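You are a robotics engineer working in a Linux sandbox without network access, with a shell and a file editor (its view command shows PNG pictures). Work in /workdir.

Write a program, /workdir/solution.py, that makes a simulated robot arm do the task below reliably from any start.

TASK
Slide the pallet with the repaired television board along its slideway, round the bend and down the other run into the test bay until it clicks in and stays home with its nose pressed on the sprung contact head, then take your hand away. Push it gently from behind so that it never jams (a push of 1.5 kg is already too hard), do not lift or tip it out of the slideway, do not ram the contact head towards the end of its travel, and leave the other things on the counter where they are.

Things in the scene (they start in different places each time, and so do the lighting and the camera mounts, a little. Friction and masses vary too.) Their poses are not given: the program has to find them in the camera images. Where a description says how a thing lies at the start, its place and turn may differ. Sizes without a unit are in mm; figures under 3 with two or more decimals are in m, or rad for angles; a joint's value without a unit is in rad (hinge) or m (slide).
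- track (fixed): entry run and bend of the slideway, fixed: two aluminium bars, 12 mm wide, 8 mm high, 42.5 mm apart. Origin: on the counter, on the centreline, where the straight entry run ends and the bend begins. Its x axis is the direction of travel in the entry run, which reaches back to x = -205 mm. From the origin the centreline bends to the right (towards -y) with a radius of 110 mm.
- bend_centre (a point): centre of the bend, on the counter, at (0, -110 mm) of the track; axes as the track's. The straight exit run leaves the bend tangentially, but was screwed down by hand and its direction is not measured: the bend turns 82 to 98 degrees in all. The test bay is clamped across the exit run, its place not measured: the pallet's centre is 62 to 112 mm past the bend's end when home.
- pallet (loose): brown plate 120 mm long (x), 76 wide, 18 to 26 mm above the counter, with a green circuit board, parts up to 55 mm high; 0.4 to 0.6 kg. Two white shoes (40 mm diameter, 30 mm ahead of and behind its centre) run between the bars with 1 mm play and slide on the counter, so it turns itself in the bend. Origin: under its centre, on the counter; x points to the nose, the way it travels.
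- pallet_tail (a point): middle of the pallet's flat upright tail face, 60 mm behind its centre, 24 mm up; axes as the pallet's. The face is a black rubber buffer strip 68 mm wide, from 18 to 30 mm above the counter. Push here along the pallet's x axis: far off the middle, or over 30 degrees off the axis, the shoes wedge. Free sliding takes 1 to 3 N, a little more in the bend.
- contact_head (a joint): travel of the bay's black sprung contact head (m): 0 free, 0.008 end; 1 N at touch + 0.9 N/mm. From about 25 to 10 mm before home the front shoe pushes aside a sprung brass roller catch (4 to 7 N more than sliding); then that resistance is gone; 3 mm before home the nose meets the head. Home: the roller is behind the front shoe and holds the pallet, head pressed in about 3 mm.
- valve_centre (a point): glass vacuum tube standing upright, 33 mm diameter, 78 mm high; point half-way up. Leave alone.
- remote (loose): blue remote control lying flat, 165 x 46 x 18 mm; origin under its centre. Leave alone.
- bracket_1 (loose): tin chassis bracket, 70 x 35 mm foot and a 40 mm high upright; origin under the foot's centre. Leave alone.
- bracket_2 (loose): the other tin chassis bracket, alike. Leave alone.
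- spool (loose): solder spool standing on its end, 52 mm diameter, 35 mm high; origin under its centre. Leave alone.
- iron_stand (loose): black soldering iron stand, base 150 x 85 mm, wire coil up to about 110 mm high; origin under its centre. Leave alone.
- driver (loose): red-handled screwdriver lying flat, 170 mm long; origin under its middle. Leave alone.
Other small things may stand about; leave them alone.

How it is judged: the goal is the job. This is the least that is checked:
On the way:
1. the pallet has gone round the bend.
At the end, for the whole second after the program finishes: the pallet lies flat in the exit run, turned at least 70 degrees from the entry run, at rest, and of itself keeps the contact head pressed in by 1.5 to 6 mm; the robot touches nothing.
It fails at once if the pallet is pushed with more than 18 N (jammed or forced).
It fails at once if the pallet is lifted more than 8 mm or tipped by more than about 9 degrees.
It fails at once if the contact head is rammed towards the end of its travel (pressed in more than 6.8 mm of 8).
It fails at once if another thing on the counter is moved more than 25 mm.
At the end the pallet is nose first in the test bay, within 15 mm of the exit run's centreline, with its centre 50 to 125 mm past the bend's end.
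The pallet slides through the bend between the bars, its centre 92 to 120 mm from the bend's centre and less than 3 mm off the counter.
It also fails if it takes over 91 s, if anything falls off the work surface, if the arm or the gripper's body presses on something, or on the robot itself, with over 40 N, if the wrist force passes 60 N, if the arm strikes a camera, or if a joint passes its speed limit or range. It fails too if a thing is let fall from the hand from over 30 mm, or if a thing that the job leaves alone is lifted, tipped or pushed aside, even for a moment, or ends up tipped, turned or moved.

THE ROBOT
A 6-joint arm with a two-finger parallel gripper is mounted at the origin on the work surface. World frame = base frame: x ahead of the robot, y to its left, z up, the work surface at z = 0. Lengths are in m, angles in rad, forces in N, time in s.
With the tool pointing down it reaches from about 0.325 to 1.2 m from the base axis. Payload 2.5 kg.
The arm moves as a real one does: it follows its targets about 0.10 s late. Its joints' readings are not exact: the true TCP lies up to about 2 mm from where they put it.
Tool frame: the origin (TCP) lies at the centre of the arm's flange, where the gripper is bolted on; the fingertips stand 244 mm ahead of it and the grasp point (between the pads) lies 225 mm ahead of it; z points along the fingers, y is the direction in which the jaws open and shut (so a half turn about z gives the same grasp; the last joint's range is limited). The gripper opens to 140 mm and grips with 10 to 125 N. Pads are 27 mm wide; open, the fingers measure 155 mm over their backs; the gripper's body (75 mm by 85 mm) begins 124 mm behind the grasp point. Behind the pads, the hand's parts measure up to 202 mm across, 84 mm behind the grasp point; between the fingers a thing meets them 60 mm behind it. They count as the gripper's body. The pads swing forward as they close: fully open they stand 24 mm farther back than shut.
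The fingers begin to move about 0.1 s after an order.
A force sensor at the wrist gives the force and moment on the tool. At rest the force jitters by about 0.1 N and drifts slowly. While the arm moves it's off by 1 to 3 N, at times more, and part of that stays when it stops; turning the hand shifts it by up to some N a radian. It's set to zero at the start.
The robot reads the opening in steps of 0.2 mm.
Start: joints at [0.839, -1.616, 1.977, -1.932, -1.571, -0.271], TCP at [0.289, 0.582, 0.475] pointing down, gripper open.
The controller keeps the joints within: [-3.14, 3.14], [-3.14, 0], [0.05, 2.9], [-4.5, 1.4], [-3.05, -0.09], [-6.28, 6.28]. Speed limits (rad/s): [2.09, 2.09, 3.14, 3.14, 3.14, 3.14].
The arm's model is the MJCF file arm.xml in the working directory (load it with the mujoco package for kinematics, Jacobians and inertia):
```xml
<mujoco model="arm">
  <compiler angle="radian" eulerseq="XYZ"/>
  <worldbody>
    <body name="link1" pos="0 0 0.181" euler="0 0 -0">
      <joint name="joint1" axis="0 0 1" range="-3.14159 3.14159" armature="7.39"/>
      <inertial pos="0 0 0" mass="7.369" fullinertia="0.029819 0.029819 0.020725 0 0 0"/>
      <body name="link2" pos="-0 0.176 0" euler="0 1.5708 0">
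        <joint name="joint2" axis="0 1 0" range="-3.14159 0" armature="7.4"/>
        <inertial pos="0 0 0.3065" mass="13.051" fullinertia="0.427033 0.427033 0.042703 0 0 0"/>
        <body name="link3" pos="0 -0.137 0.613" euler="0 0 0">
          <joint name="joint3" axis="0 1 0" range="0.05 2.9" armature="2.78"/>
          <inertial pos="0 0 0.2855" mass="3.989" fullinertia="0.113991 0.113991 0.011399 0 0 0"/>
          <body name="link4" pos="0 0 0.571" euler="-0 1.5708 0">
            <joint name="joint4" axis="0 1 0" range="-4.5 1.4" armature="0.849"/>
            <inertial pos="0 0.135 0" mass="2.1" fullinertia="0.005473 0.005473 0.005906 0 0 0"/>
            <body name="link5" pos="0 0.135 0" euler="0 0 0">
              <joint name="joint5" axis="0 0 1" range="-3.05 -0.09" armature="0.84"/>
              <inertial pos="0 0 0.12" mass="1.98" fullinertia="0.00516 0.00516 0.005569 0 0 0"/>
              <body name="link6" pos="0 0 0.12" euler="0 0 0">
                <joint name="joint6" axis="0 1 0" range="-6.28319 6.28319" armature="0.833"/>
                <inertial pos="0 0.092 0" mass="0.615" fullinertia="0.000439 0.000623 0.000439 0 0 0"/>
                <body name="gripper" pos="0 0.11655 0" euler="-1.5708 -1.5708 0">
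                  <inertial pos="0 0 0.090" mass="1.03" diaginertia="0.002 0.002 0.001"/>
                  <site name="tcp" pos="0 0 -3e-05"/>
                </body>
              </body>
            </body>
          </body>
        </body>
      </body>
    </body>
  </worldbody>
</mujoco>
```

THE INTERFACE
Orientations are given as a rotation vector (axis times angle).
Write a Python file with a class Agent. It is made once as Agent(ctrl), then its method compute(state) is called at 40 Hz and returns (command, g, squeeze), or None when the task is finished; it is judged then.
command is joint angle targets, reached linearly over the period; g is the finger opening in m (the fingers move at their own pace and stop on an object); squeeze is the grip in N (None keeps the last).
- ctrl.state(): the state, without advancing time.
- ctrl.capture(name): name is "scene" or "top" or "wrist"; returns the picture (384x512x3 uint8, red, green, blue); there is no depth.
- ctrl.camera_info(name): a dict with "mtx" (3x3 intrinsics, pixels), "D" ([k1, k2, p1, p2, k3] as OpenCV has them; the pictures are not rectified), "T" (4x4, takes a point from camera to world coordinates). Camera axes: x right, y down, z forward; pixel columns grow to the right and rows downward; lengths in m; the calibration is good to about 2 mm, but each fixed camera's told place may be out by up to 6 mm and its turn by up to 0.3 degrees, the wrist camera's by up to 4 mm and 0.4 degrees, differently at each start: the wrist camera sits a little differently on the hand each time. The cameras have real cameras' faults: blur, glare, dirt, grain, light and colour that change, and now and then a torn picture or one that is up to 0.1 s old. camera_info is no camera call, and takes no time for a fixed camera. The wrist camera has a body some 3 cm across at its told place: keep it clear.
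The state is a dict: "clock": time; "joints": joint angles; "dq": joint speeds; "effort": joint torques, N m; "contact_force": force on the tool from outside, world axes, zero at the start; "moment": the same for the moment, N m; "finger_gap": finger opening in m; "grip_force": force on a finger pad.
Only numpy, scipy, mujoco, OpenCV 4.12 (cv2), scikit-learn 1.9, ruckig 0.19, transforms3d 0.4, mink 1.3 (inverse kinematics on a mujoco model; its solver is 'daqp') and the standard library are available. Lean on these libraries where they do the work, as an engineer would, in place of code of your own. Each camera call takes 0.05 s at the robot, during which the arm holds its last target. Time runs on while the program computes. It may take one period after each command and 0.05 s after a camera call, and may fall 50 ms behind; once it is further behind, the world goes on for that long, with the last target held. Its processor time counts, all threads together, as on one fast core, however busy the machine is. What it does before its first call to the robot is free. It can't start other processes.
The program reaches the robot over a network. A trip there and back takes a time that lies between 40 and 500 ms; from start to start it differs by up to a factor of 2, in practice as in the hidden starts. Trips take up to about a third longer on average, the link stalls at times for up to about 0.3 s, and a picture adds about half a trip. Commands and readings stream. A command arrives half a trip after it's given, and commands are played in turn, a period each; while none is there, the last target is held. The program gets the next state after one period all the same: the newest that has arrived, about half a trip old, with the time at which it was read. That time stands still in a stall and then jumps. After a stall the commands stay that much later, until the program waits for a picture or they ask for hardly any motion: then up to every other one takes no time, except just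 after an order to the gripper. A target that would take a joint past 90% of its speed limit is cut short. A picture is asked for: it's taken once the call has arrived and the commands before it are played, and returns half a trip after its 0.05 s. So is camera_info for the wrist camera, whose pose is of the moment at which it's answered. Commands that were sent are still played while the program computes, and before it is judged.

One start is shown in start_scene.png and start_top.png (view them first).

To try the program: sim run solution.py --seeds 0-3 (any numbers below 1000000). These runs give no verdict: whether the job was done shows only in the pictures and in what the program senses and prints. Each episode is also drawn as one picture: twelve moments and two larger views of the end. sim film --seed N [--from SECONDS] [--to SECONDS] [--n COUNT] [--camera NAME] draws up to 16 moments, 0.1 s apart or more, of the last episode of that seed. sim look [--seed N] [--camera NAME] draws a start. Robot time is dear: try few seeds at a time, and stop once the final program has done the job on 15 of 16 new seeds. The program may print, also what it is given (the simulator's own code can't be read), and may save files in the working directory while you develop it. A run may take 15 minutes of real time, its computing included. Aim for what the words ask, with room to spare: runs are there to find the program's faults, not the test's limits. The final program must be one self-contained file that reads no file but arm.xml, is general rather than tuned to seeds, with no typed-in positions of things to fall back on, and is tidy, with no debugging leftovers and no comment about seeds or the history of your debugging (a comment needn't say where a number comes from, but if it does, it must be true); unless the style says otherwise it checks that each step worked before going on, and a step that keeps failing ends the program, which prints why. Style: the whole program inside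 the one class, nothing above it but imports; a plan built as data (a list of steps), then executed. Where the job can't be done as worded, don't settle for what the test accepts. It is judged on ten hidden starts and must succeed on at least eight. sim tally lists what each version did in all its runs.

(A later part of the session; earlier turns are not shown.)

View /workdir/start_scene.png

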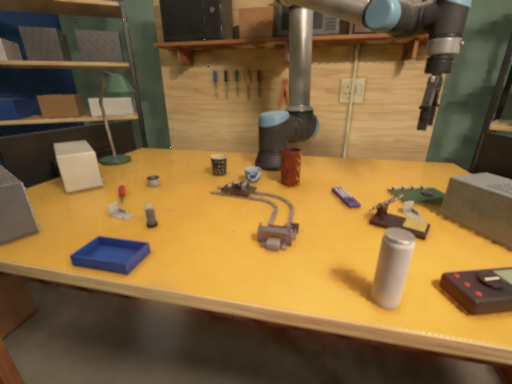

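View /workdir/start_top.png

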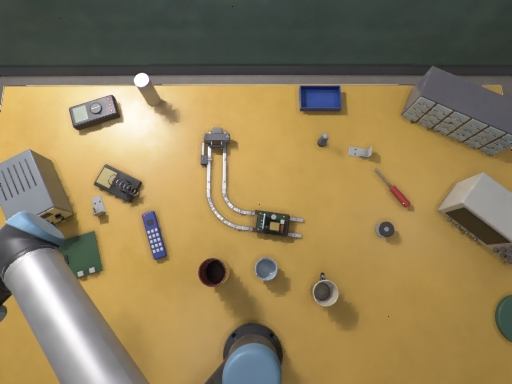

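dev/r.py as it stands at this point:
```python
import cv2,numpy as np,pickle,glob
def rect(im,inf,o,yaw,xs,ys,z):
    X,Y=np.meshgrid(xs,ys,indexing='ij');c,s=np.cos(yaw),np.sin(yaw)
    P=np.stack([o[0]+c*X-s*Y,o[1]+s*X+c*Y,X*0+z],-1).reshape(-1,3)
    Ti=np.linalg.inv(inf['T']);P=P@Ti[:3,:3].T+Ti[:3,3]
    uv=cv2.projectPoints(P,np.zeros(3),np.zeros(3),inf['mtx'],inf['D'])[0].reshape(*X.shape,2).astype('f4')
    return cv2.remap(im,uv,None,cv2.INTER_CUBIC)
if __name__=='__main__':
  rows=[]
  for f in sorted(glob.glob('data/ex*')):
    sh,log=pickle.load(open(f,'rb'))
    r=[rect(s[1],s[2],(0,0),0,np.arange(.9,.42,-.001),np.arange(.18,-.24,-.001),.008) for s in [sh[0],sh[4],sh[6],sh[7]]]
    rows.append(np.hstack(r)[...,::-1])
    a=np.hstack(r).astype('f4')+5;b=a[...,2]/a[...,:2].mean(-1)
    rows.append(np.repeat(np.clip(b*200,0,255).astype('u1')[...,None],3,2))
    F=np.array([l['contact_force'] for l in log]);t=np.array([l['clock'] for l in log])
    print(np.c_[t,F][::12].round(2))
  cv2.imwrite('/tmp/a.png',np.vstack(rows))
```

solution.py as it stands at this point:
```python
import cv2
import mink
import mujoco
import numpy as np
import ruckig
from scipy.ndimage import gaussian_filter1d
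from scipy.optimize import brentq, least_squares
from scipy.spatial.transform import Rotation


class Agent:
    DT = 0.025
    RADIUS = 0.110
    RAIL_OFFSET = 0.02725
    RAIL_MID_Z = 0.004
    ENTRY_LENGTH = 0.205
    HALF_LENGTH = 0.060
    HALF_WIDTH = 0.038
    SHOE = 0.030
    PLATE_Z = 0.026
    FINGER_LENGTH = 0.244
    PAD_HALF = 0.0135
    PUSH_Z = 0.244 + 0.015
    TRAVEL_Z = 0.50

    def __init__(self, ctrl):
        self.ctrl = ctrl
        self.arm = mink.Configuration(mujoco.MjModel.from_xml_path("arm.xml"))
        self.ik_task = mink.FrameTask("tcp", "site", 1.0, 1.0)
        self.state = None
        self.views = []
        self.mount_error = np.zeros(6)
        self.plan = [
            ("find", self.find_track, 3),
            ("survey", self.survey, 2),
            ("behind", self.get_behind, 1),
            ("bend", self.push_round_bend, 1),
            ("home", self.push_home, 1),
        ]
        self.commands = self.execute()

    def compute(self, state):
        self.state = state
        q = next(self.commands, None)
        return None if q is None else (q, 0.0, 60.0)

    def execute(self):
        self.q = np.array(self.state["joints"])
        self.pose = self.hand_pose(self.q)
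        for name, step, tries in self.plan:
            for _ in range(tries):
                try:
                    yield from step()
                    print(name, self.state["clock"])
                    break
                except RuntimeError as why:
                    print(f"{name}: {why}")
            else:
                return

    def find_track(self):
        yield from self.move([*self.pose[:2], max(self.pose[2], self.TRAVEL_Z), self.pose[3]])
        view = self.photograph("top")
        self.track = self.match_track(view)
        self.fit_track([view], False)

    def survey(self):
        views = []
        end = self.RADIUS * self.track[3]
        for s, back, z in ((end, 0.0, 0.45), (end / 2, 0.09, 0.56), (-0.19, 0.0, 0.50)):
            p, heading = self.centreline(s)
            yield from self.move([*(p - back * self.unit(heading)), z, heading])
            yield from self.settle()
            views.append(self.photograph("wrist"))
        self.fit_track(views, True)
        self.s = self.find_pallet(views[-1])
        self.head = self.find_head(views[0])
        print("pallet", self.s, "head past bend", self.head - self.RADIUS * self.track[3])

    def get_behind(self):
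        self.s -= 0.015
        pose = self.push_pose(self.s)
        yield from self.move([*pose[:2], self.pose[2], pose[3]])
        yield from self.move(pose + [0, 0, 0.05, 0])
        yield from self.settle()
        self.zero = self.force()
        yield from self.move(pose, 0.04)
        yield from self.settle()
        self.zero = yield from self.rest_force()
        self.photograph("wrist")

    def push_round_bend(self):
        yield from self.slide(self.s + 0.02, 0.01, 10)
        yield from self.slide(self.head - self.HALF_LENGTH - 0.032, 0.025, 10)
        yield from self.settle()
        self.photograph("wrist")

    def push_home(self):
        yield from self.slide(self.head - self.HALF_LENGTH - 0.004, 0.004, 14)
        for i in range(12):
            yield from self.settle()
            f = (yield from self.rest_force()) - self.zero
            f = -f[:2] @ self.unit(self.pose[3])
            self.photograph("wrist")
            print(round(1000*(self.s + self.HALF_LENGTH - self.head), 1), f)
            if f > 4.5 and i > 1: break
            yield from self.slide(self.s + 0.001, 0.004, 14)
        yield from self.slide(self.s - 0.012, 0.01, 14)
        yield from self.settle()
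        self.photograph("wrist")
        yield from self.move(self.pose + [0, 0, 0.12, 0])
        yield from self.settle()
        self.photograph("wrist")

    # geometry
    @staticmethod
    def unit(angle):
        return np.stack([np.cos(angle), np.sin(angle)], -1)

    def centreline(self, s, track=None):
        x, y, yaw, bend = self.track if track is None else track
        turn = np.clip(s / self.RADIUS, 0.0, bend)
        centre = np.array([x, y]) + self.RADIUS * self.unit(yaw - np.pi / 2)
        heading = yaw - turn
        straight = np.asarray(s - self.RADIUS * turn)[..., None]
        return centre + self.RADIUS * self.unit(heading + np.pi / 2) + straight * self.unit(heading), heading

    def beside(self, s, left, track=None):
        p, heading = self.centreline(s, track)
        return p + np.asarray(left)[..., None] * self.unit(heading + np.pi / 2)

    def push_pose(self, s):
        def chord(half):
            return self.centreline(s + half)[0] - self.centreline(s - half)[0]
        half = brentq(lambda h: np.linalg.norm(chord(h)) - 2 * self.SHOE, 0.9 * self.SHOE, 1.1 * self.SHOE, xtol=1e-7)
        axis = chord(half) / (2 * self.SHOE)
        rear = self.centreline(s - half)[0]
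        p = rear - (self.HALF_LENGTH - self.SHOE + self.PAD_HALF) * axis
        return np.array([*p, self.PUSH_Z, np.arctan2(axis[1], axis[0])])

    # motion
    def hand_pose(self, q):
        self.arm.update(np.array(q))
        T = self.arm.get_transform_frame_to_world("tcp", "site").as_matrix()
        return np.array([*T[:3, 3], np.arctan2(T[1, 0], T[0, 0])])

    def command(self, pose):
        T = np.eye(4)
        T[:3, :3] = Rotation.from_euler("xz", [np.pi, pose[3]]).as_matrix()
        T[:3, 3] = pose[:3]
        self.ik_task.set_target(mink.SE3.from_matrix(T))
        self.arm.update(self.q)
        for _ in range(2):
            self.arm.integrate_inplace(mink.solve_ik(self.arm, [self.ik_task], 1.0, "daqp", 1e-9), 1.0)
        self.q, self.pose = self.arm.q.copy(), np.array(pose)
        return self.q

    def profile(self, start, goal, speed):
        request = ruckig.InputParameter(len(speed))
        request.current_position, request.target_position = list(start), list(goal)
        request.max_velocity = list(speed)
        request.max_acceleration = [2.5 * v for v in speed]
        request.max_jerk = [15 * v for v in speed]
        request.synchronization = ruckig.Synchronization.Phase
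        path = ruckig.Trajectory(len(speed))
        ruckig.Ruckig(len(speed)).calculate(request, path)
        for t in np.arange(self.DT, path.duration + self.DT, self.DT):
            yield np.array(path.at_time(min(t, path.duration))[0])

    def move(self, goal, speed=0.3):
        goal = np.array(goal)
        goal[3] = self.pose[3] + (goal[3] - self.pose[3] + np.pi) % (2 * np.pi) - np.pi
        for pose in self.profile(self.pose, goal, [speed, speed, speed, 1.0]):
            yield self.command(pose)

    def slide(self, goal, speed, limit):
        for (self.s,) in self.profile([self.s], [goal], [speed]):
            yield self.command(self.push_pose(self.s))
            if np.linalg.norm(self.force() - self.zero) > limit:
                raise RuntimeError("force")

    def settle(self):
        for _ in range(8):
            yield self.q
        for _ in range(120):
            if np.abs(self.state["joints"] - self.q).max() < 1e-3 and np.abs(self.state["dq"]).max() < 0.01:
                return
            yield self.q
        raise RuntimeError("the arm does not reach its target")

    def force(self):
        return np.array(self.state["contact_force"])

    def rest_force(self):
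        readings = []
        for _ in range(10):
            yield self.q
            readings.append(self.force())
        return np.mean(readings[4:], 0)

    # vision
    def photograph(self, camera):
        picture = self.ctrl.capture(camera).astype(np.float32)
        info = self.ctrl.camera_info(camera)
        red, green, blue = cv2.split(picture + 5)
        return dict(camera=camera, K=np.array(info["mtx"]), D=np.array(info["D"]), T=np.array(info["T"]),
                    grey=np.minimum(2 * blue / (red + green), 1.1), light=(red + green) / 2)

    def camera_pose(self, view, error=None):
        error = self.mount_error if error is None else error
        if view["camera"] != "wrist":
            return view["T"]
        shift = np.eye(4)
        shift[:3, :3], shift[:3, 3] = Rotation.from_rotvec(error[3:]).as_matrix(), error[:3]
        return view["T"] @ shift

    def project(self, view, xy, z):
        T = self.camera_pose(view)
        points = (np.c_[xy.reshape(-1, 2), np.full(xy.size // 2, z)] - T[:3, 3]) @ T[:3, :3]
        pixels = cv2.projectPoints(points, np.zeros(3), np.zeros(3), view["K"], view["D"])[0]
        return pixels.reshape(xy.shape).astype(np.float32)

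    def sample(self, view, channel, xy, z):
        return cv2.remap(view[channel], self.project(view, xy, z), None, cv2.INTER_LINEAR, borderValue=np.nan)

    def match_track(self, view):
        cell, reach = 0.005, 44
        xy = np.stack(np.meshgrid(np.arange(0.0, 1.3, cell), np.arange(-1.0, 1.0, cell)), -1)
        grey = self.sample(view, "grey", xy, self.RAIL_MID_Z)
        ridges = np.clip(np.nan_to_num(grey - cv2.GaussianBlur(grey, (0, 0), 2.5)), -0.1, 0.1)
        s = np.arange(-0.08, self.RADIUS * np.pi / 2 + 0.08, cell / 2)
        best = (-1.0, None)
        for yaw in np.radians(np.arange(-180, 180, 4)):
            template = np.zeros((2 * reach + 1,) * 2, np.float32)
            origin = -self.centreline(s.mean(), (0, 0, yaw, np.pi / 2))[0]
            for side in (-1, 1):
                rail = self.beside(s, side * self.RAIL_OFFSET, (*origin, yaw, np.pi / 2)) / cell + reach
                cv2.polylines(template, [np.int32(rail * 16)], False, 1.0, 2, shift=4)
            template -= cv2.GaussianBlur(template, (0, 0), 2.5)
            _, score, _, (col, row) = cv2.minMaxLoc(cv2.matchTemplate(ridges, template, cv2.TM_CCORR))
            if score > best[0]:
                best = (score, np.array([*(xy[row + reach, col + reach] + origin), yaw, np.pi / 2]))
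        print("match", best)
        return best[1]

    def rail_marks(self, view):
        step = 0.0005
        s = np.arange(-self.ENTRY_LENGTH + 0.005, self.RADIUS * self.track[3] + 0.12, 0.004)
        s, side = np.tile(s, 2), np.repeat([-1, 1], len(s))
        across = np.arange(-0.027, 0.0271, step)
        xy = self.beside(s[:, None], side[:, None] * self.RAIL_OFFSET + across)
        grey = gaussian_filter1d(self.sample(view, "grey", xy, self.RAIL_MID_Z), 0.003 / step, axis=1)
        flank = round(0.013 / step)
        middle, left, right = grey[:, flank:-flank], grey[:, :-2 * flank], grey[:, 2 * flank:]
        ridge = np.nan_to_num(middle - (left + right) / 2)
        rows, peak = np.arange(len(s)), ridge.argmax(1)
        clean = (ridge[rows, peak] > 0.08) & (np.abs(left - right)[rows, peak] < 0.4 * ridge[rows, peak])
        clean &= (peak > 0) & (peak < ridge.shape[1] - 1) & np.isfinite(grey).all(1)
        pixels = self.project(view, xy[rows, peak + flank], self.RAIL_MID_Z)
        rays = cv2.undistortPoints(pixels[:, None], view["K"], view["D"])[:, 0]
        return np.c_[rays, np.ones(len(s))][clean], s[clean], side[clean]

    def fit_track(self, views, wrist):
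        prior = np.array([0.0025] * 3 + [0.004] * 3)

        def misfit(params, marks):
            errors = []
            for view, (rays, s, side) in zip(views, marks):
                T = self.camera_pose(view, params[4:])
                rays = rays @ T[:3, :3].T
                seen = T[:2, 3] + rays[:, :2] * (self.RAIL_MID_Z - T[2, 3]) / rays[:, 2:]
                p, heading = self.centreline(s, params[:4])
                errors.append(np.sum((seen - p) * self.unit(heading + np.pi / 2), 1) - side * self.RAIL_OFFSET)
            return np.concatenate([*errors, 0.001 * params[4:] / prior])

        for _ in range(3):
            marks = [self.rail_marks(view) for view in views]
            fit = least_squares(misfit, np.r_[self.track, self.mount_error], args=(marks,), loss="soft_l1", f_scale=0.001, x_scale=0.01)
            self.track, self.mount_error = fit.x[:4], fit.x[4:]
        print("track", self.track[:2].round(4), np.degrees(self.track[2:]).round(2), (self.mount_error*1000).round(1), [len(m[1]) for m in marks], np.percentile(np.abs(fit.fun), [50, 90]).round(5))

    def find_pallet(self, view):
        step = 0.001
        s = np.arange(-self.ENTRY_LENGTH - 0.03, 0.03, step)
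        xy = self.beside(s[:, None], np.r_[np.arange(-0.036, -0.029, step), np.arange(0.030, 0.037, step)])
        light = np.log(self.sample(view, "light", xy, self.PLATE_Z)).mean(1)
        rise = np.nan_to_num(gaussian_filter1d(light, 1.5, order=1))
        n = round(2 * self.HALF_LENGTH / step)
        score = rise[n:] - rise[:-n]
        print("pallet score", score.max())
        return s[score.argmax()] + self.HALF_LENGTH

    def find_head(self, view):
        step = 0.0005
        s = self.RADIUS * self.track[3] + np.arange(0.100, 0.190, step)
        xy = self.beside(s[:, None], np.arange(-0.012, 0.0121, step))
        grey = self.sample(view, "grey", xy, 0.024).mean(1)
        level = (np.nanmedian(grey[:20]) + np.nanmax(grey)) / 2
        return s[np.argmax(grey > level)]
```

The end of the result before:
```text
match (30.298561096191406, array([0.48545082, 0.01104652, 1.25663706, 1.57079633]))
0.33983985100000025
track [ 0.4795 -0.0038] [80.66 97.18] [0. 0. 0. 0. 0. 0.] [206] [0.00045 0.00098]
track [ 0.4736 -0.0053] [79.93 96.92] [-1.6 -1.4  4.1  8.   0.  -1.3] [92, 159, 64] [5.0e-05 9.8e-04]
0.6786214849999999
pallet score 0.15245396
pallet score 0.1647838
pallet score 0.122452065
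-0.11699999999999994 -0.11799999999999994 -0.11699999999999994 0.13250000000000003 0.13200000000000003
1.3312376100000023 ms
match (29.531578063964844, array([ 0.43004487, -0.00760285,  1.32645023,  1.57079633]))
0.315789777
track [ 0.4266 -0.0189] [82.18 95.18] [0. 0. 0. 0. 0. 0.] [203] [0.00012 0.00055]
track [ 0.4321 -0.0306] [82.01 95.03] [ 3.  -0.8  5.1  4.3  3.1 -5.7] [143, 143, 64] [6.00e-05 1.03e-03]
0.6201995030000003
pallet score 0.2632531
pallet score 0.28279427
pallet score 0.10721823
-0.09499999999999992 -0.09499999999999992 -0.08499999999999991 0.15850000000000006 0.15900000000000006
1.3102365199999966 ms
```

```bash
cd /workdir; cat solution.py dev/hook.py > dev/logged.py; sim run dev/logged.py --seeds 1-2
cat > dev/plot.py <<'E'
import sys,pickle,cv2,numpy as np
def plot(series,title,W=1400,H=300,yr=(-4,12)):
    im=np.full((H,W,3),255,'u1'); x0=min(np.nanmin(x) for x,y,c in series);x1=max(np.nanmax(x) for x,y,c in series)
    f=lambda x,y:np.int32(np.c_[30+(x-x0)/(x1-x0)*(W-40),H-15-(y-yr[0])/(yr[1]-yr[0])*(H-30)])
    for y in range(yr[0],yr[1]+1,2):
        p=f(np.array([x0,x1]),np.array([y,y]));cv2.line(im,p[0],p[1],(210,)*3);cv2.putText(im,str(y),(2,p[0][1]+4),0,.4,(0,0,0))
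    st=[s for s in (1,2,5,10,20,50) if (x1-x0)/s<30][0]
    for x in np.arange(np.ceil(x0/st)*st,x1,st):
        p=f(np.array([x,x]),np.array(yr));cv2.line(im,p[0],p[1],(210,)*3);cv2.putText(im,'%g'%x,(p[0][0]-8,H-2),0,.4,(0,0,0))
    for x,y,c in series: cv2.polylines(im,[f(x,y)],False,c,1,cv2.LINE_AA)
    cv2.putText(im,title,(40,12),0,.5,(0,0,0));return im
if __name__=='__main__':
  sys.path.insert(0,'.')
  from solution import Agent
  a=Agent(None); out=[]
  for f in sys.argv[1:]:
    d=pickle.load(open(f,'rb')); log=d['log']
    t=np.array([l[0]['clock'] for l in log]);P=np.array([a.hand_pose(l[0]['joints']) for l in log]);F=np.array([l[0]['contact_force'] for l in log])-d['zero']
    a.track=d['track'];ss=np.arange(-.2,.35,.0005);pp=np.array([a.push_pose(s) for s in ss])
    i=np.linalg.norm(P[:,None,:2]-pp[None,:,:2],axis=2).argmin(1);u=a.unit(P[:,3]);s=ss[i]+np.sum((P[:,:2]-pp[i,:2])*u,1)
    k=P[:,2]<a.PUSH_Z+.002
    al=-np.sum(F[:,:2]*u,1);la=-np.sum(F[:,:2]*a.unit(P[:,3]+np.pi/2),1)
    S=lambda x,k:[(x[k],al[k],(0,0,220)),(x[k],la[k],(0,150,0)),(x[k],F[k,2],(220,0,0))]
    out.append(plot(S(t,k)+[(t[k],s[k]*40,(0,0,0))],f+' vs t'))
    e=(s+.06-d['head'])*1000
    out.append(plot(S(e,k&(e>-35)),'vs nose-head mm'))
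  cv2.imwrite('/tmp/a.png',np.vstack(out))
E
python dev/plot.py data/run*
```

View /tmp/a.png

```text
seed 1: ran (44.9 s, 0.37 s of it while the program computed)
  peaks (forces smoothed over 0.04 s; joint_speed as a share of its limit): {'wrist_N': 9.83, 'joint_speed': 0.49}
  printed:
    match (29.537784576416016, array([ 0.43004487, -0.00760285,  1.32645023,  1.57079633]))
    track [ 0.4266 -0.0189] [82.16 95.11] [0. 0. 0. 0. 0. 0.] [201] [9.0e-05 5.6e-04]
    find 0.5417
    track [ 0.432  -0.0298] [81.74 95.21] [ 3.  -2.5  5.3  4.8  3.3 -0.6] [150, 184, 71] [5.00e-05 2.95e-03]
    pallet score 0.16714248
    pallet -0.09499999999999992 head past bend 0.15850000000000006
    survey 7.025
    behind 11.4083
    bend 28.5417
    -4.0 6.629880929229655
    -3.0 6.054731110288522
    -2.0 5.455871721218324
    home 43.3583
    data/run_0431_0029.pkl
seed 2: ran (33.82 s, 0.32 s of it while the program computed)
  peaks (forces smoothed over 0.04 s; joint_speed as a share of its limit): {'wrist_N': 13.58, 'joint_speed': 0.48}
  printed:
    match (29.96319580078125, array([0.48545082, 0.01104652, 1.25663706, 1.57079633]))
    track [ 0.4795 -0.0039] [80.74 97.5 ] [0. 0. 0. 0. 0. 0.] [205] [0.00047 0.00098]
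    find 0.5417
    track [ 0.4735 -0.006 ] [79.85 97.03] [-0.5  0.2  4.3 12.7 -1.2 -0.9] [128, 179, 63] [0.00011 0.00165]
    pallet score 0.10104843
    pallet -0.11799999999999994 head past bend 0.13150000000000003
    survey 7.0333
    behind 11.5833
    bend 28.6917
    home: force
    data/run_0473_0005.pkl
seed 1 drawn, picture: /workdir/pics/film_4_1.png
seed 2 drawn, picture: /workdir/pics/film_4_2.png
2 run
```

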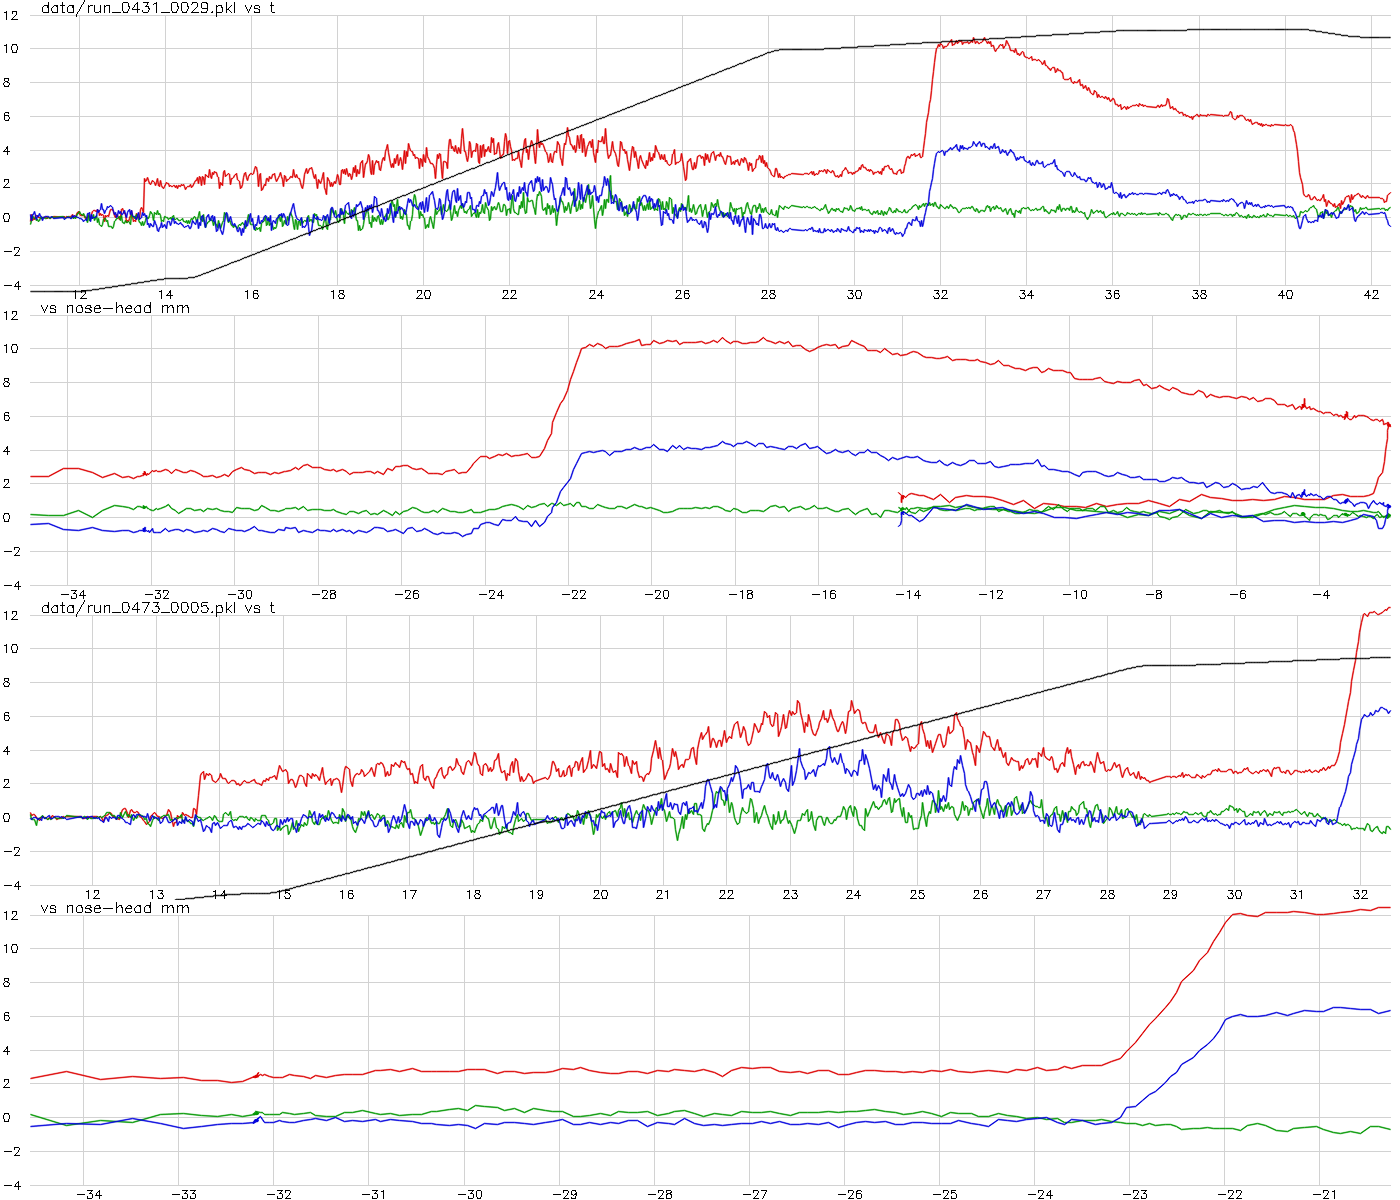

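```bash
cd /workdir; python -c "
import cv2,numpy as np,pickle
d=pickle.load(open('data/run_0431_0029.pkl','rb'))
sh=d['shots'];print([(s['n'],s['s']) for s in sh],d['head'])
im=[cv2.resize(sh[i]['im'][0:260,170:370,::-1],None,fx=2.5,fy=2.5,interpolation=cv2.INTER_CUBIC) for i in (1,4,5,8,9,10)]
cv2.imwrite('/tmp/a.png',np.vstack([np.hstack(im[:3]),np.hstack(im[3:])]))"
```

View /tmp/a.png

View /workdir/pics/film_4_1.png

```text
[('top', None), ('wrist', None), ('wrist', None), ('wrist', None), ('wrist', np.float64(-0.10999999999999992)), ('wrist', np.float64(0.24929247240634492)), ('wrist', np.float64(0.27729247240634486)), ('wrist', np.float64(0.27829247240634486)), ('wrist', np.float64(0.27929247240634486)), ('wrist', np.float64(0.2672924724063449)), ('wrist', np.float64(0.2672924724063449))] 0.3412924724063448
```

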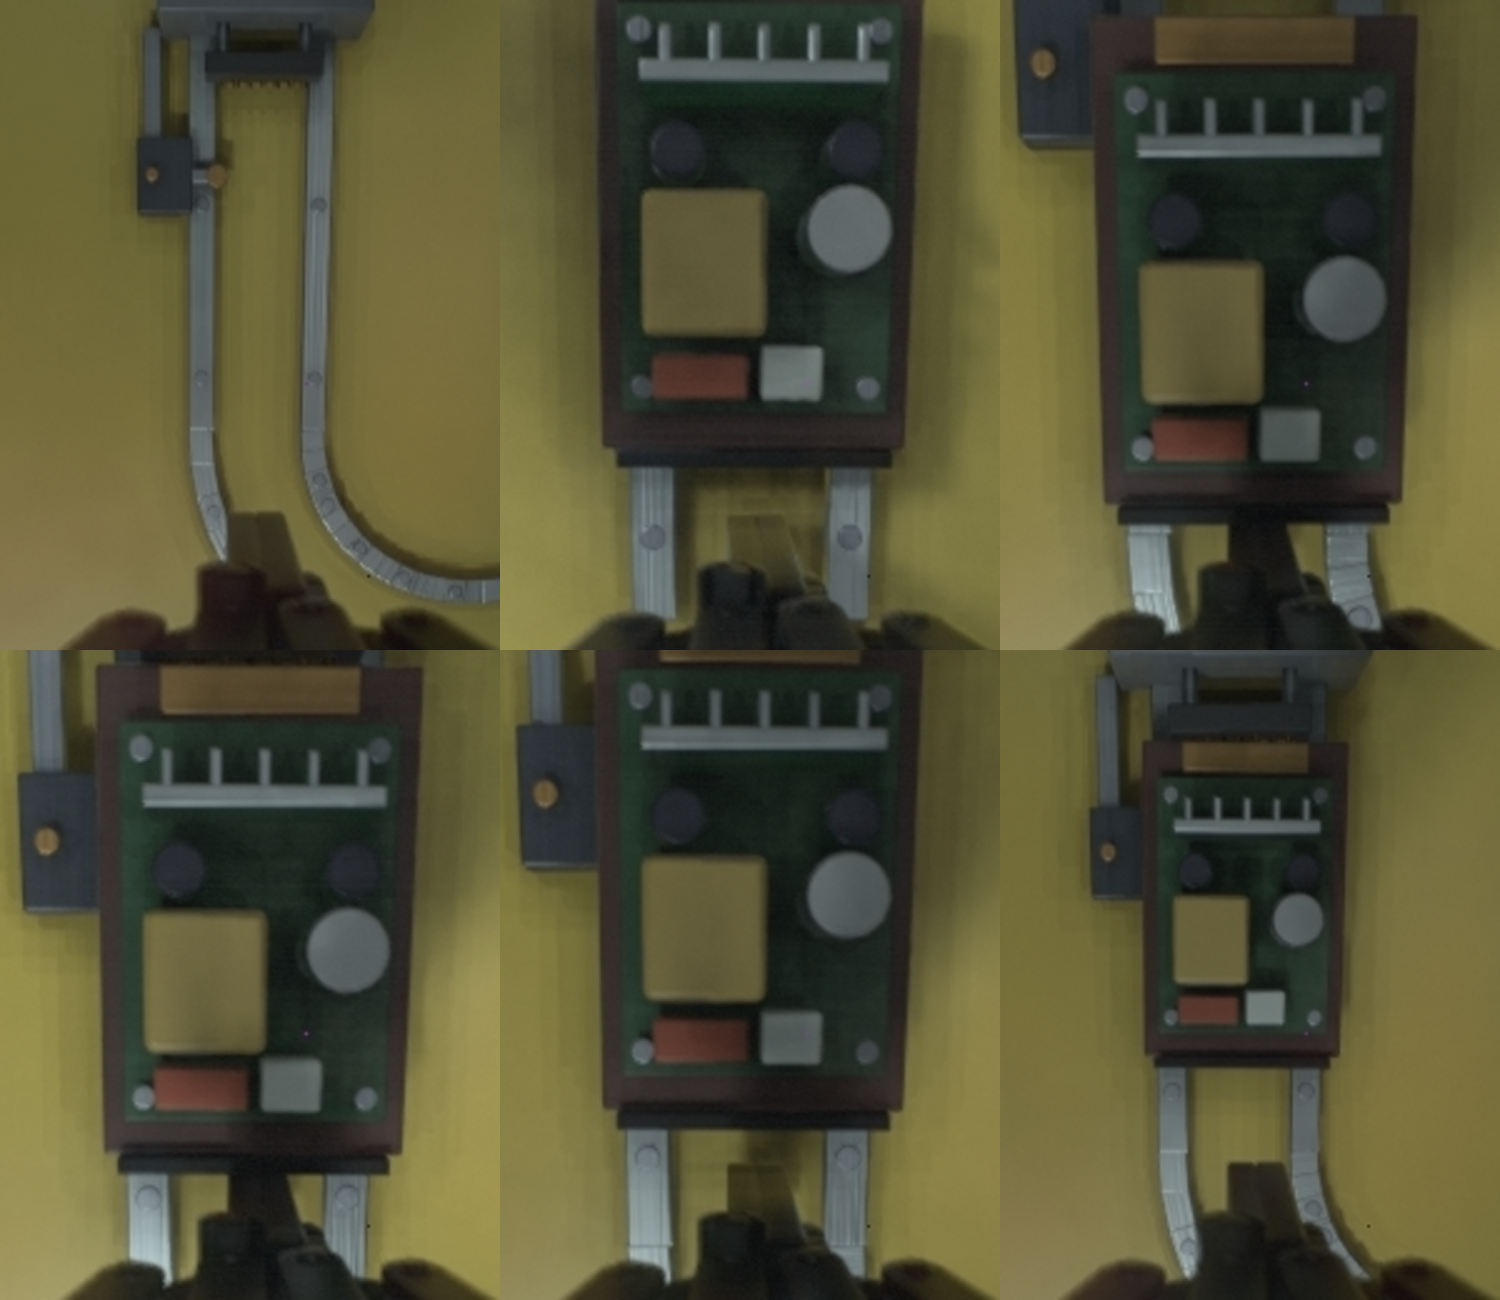

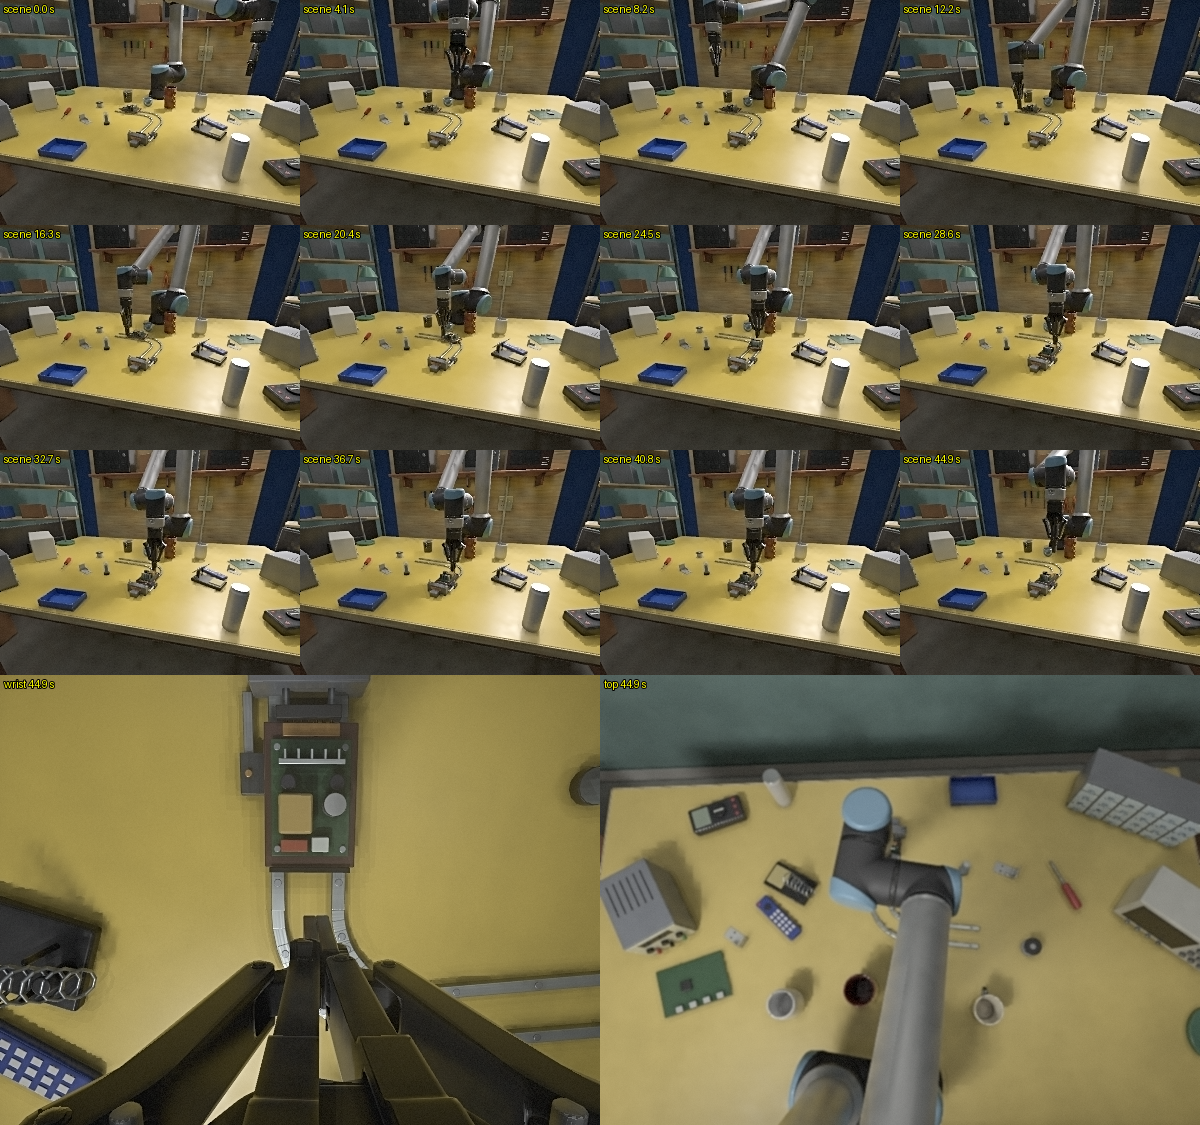

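```bash
cd /workdir; cat > dev/bay.py <<'E'
import sys,pickle,cv2,numpy as np
sys.path.insert(0,'.')
from solution import Agent
def load(f):
    d=pickle.load(open(f,'rb'))
    class C:
        def capture(s,n): return s.sh['im']
        def camera_info(s,n): return s.sh['info']
    c=C();a=Agent(c);a.track=d['track'];a.mount_error=d['mount_error'];a.head=d['head']
    def v(i):
        c.sh=d['shots'][i]; w=a.photograph(c.sh['n']); w['rgb']=c.sh['im'][...,::-1].copy(); return w
    return d,a,v
def strip(a,w,z,lo=-.135,hi=.06,k=5):
    s=a.head+np.arange(hi,lo,-.001/k); p,h=a.centreline(a.head)
    xy=p+(s-a.head)[:,None,None]*a.unit(h)+np.arange(.06,-.025,-.001/k)[None,:,None]*a.unit(h+np.pi/2)
    im=cv2.remap(w['rgb'],a.project(w,xy,z),None,cv2.INTER_CUBIC); im=np.clip(im*(150/np.median(im[...,1][im[...,1]>0]))*.8,0,255).astype('u1')
    for mm in range(-130,60,10):
        y=int((hi*1000-mm)*k);cv2.line(im,(0,y),(25,y),(0,0,255));cv2.line(im,(290,y),(310,y),(0,0,255));cv2.putText(im,str(mm),(28,y+4),0,.4,(255,255,255))
    return im
if __name__=='__main__':
    d,a,v=load(sys.argv[1])
    cv2.imwrite('/tmp/a.png',np.hstack([strip(a,v(int(i)),.026) for i in sys.argv[2:]]))
E
python dev/bay.py data/run_0431_0029.pkl 1 2 8 10
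```

View /tmp/a.png

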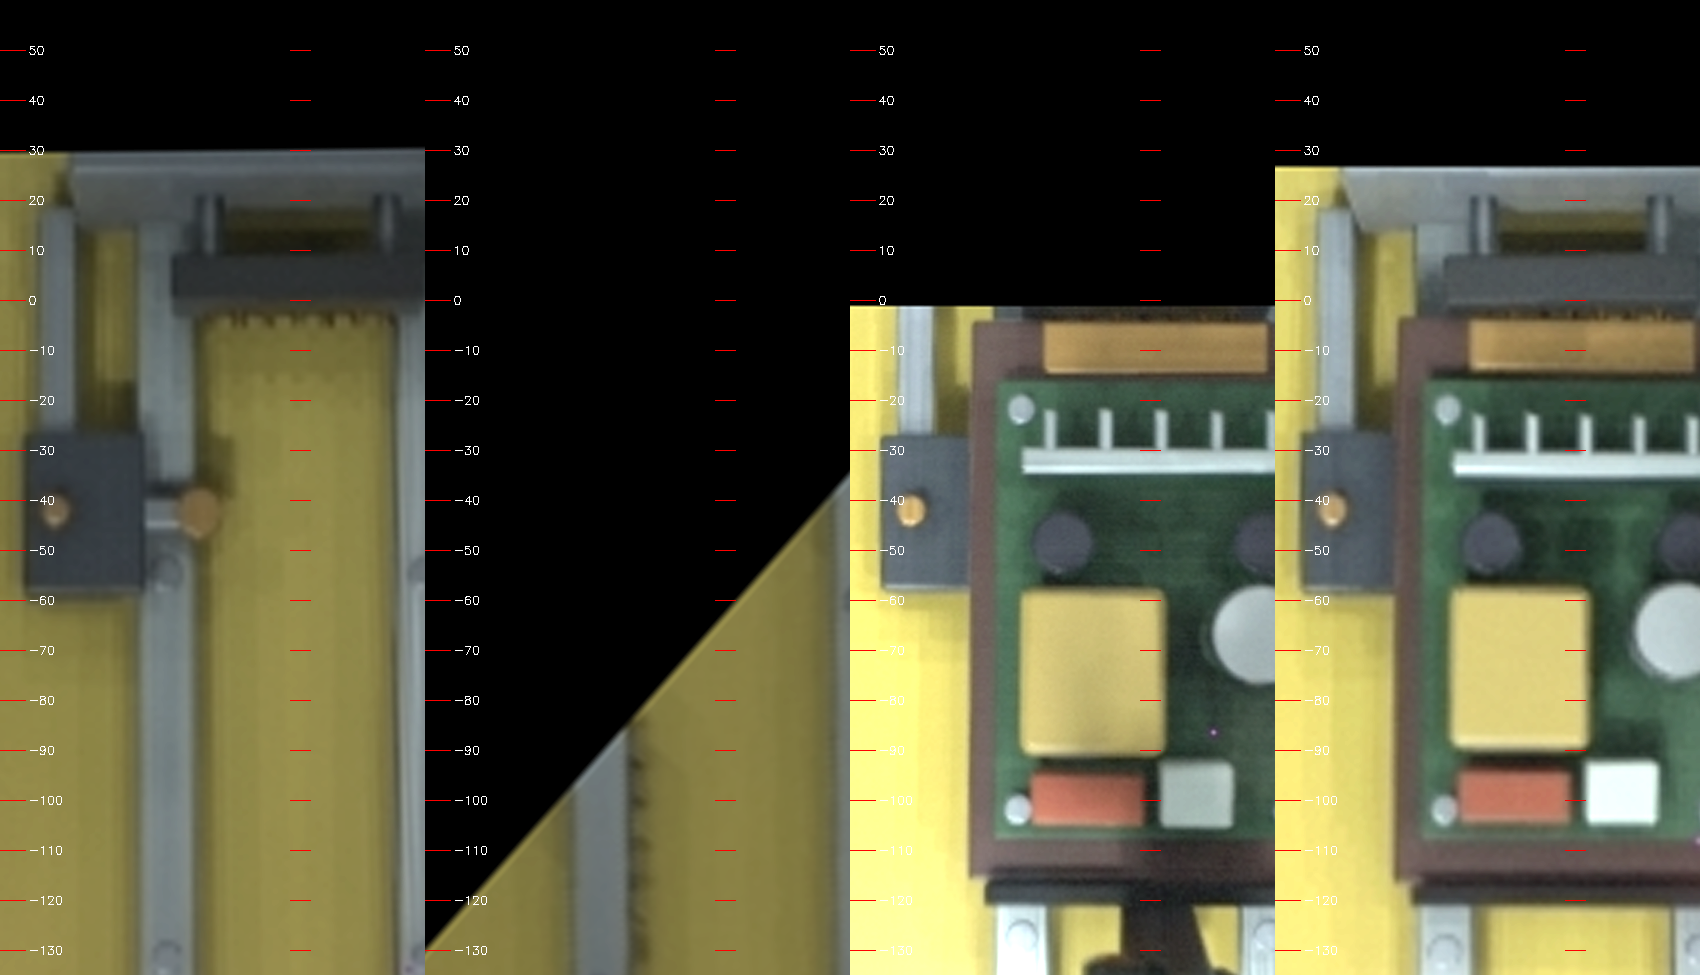

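```bash
cd /workdir; python -c "
import sys,pickle,numpy as np,mujoco
np.set_printoptions(suppress=True,linewidth=200,precision=2)
from solution import Agent
a=Agent(None)
for f,ts in (('data/run_0431_0029.pkl',[11.4,14,16,18,20,22,24,26,28.5,30,31,31.4,31.6,31.7,31.8,31.9,32,33,35,37,39,40.1,42]),('data/run_0473_0005.pkl',[11.5,14,16,18,20,22,23,24,26,28.5,30,31,31.4,31.6,31.7,31.8,31.9,32,32.4])):
  d=pickle.load(open(f,'rb'));log=d['log'];t=np.array([l[0]['clock'] for l in log]);M0=None
  for tt in ts:
    st,s,pose=log[np.searchsorted(t,tt)];a.arm.update(np.array(st['joints']));T=a.arm.get_transform_frame_to_world('tcp','site').as_matrix()
    tip=T@[.0135,0,.235,1];Rz=np.diag([1,-1,-1])@T[:3,:3].T
    print(tt,'z %.3f'%(tip[2]*1000),'tilt',Rz@[0,0,1]*1000*[1,1,0],'F',Rz@(st['contact_force']-d['zero']),'M',(Rz@st['moment']*1000).round(),'lag %.2f'%((pose[:2]-T[:2,3])@a.unit(pose[3])*1000),st['finger_gap'])
"
```

```text
11.4 z 24.026 tilt [-0.02 -0.05  0.  ] F [-0.03 -0.01 -0.09] M [  9. -11.  -1.] lag 0.00 0.0
14 z 24.086 tilt [-0.35 -0.11  0.  ] F [-2.09  0.01 -0.66] M [-36. 640.  -5.] lag 0.80 0.0
16 z 24.105 tilt [-0.41 -0.13  0.  ] F [-2.52  0.4  -0.07] M [  2. 731.   7.] lag 4.67 0.0
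18 z 24.115 tilt [-0.43 -0.18  0.  ] F [-2.38  0.31  0.2 ] M [ -8. 809.  10.] lag 4.60 0.0
20 z 24.079 tilt [-0.43 -0.24  0.  ] F [-3.41  0.09  0.27] M [-113.  943.   13.] lag 4.38 -0.0
22 z 23.964 tilt [-0.41 -0.1   0.  ] F [-4.2  -0.24  1.04] M [-140. 1038.   14.] lag 4.38 -0.0
24 z 23.836 tilt [-0.59 -0.05  0.  ] F [-4.01  0.15  0.99] M [-147. 1091.    1.] lag 4.48 -0.0
26 z 23.853 tilt [-0.51 -0.    0.  ] F [-3.41 -0.68  0.8 ] M [-24. 808.   8.] lag 4.69 -0.0
28.5 z 23.812 tilt [-0.58 -0.02  0.  ] F [-2.56 -0.66 -0.66] M [ -6. 601.  -0.] lag 0.18 0.0
30 z 23.814 tilt [-0.56  0.02  0.  ] F [-2.58 -0.35 -0.72] M [  0. 597.  -2.] lag 0.91 0.0
31 z 23.800 tilt [-0.61  0.01  0.  ] F [-2.71 -0.46 -0.95] M [ -2. 597.   8.] lag 0.93 0.0
31.4 z 23.775 tilt [-0.71 -0.03  0.  ] F [-3.64 -0.75 -0.16] M [-48. 878. -18.] lag 0.94 0.0
31.6 z 23.747 tilt [-0.77 -0.05  0.  ] F [-4.08 -0.83 -0.3 ] M [ -62. 1026.  -13.] lag 0.95 0.0
31.7 z 23.656 tilt [-1.07 -0.03  0.  ] F [-6.2  -0.74  0.91] M [ -74. 1666.  -20.] lag 1.04 0.0
31.8 z 23.616 tilt [-1.33 -0.04  0.  ] F [-8.19 -0.81  2.29] M [ -71. 2337.  -21.] lag 1.13 0.0
31.9 z 23.509 tilt [-1.69 -0.03  0.  ] F [-10.04  -0.67   3.8 ] M [ -75. 2993.  -27.] lag 1.26 0.0
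32 z 23.492 tilt [-1.75 -0.07  0.  ] F [-10.29  -0.76   3.91] M [ -34. 3023.  -25.] lag 1.28 0.0
33 z 23.477 tilt [-1.82  0.01  0.  ] F [-10.67  -0.34   4.38] M [  28. 3070.  -24.] lag 1.29 0.0
35 z 23.560 tilt [-1.47  0.02  0.  ] F [-8.29 -0.65  2.62] M [ 116. 2419.  -19.] lag 1.21 0.0
37 z 23.592 tilt [-1.3   0.04  0.  ] F [-6.54 -0.24  1.38] M [ 124. 1810.  -13.] lag 0.39 0.0
39 z 23.644 tilt [-1.14  0.02  0.  ] F [-6.02 -0.06  0.86] M [ 121. 1608.  -11.] lag 0.77 0.0
40.1 z 23.677 tilt [-1.02  0.08  0.  ] F [-5.51 -0.11  0.64] M [ 114. 1468.  -17.] lag 0.19 0.0
42 z 24.005 tilt [0.02 0.   0.  ] F [-1.16 -0.52  0.26] M [-6. 10.  2.] lag 0.00 -0.0
11.5 z 23.995 tilt [ 0.02 -0.    0.  ] F [-0.01  0.04  0.05] M [-2. -2. -5.] lag -0.01 0.0
14 z 24.102 tilt [-0.42 -0.12  0.  ] F [-2.6   0.24 -0.63] M [ 56. 793.   3.] lag 1.57 0.0
16 z 24.104 tilt [-0.41 -0.15  0.  ] F [-2.96 -0.11  0.18] M [ 25. 884.   2.] lag 4.67 0.0
18 z 24.077 tilt [-0.48 -0.06  0.  ] F [-3.87  0.88  0.6 ] M [ 196. 1061.   12.] lag 4.67 0.0
20 z 24.106 tilt [-0.52 -0.24  0.  ] F [-3.87 -0.01  0.41] M [ -53. 1086.   13.] lag 8.68 -0.0
22 z 23.999 tilt [-0.55 -0.14  0.  ] F [-4.62 -1.34  1.73] M [ -23. 1467.   11.] lag 8.44 -0.0
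23 z 23.879 tilt [-0.76  0.01  0.  ] F [-6.02  0.39  3.1 ] M [  88. 1831.   26.] lag 8.49 0.0
24 z 23.788 tilt [-0.91  0.07  0.  ] F [-6.18 -0.64  2.79] M [  86. 1948.   34.] lag 8.55 0.0
26 z 23.757 tilt [-0.81 -0.05  0.  ] F [-4.46 -0.29  1.67] M [ -46. 1359.   20.] lag 8.77 -0.0
28.5 z 23.738 tilt [-0.76 -0.04  0.  ] F [-2.26  0.2  -0.39] M [ 49. 809.  18.] lag 1.83 0.0
30 z 23.784 tilt [-0.68 -0.05  0.  ] F [-2.75 -0.42 -0.32] M [ 44. 800.  15.] lag 0.94 0.0
31 z 23.789 tilt [-0.66 -0.02  0.  ] F [-2.7  -0.33 -0.23] M [ 61. 800.   6.] lag 0.93 0.0
31.4 z 23.768 tilt [-0.72  0.02  0.  ] F [-2.96 -0.   -0.09] M [159. 891.  12.] lag 0.94 0.0
31.6 z 23.748 tilt [-0.79 -0.01  0.  ] F [-3.3   0.24 -0.28] M [ 194. 1053.   20.] lag 0.96 0.0
31.7 z 23.708 tilt [-0.96  0.04  0.  ] F [-4.98  0.47  1.  ] M [ 243. 1614.   17.] lag 1.03 0.0
31.8 z 23.612 tilt [-1.32  0.01  0.  ] F [-6.89  0.4   2.45] M [ 249. 2295.   24.] lag 1.14 0.0
31.9 z 23.559 tilt [-1.57  0.05  0.  ] F [-9.31  0.66  3.93] M [ 254. 3037.   26.] lag 1.23 0.0
32 z 23.483 tilt [-1.91  0.08  0.  ] F [-11.59   0.65   5.76] M [ 240. 3800.   17.] lag 1.35 0.0
32.4 z 23.450 tilt [-2.06  0.05  0.  ] F [-12.28   0.56   6.4 ] M [ 290. 4057.   22.] lag 1.43 0.0
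```

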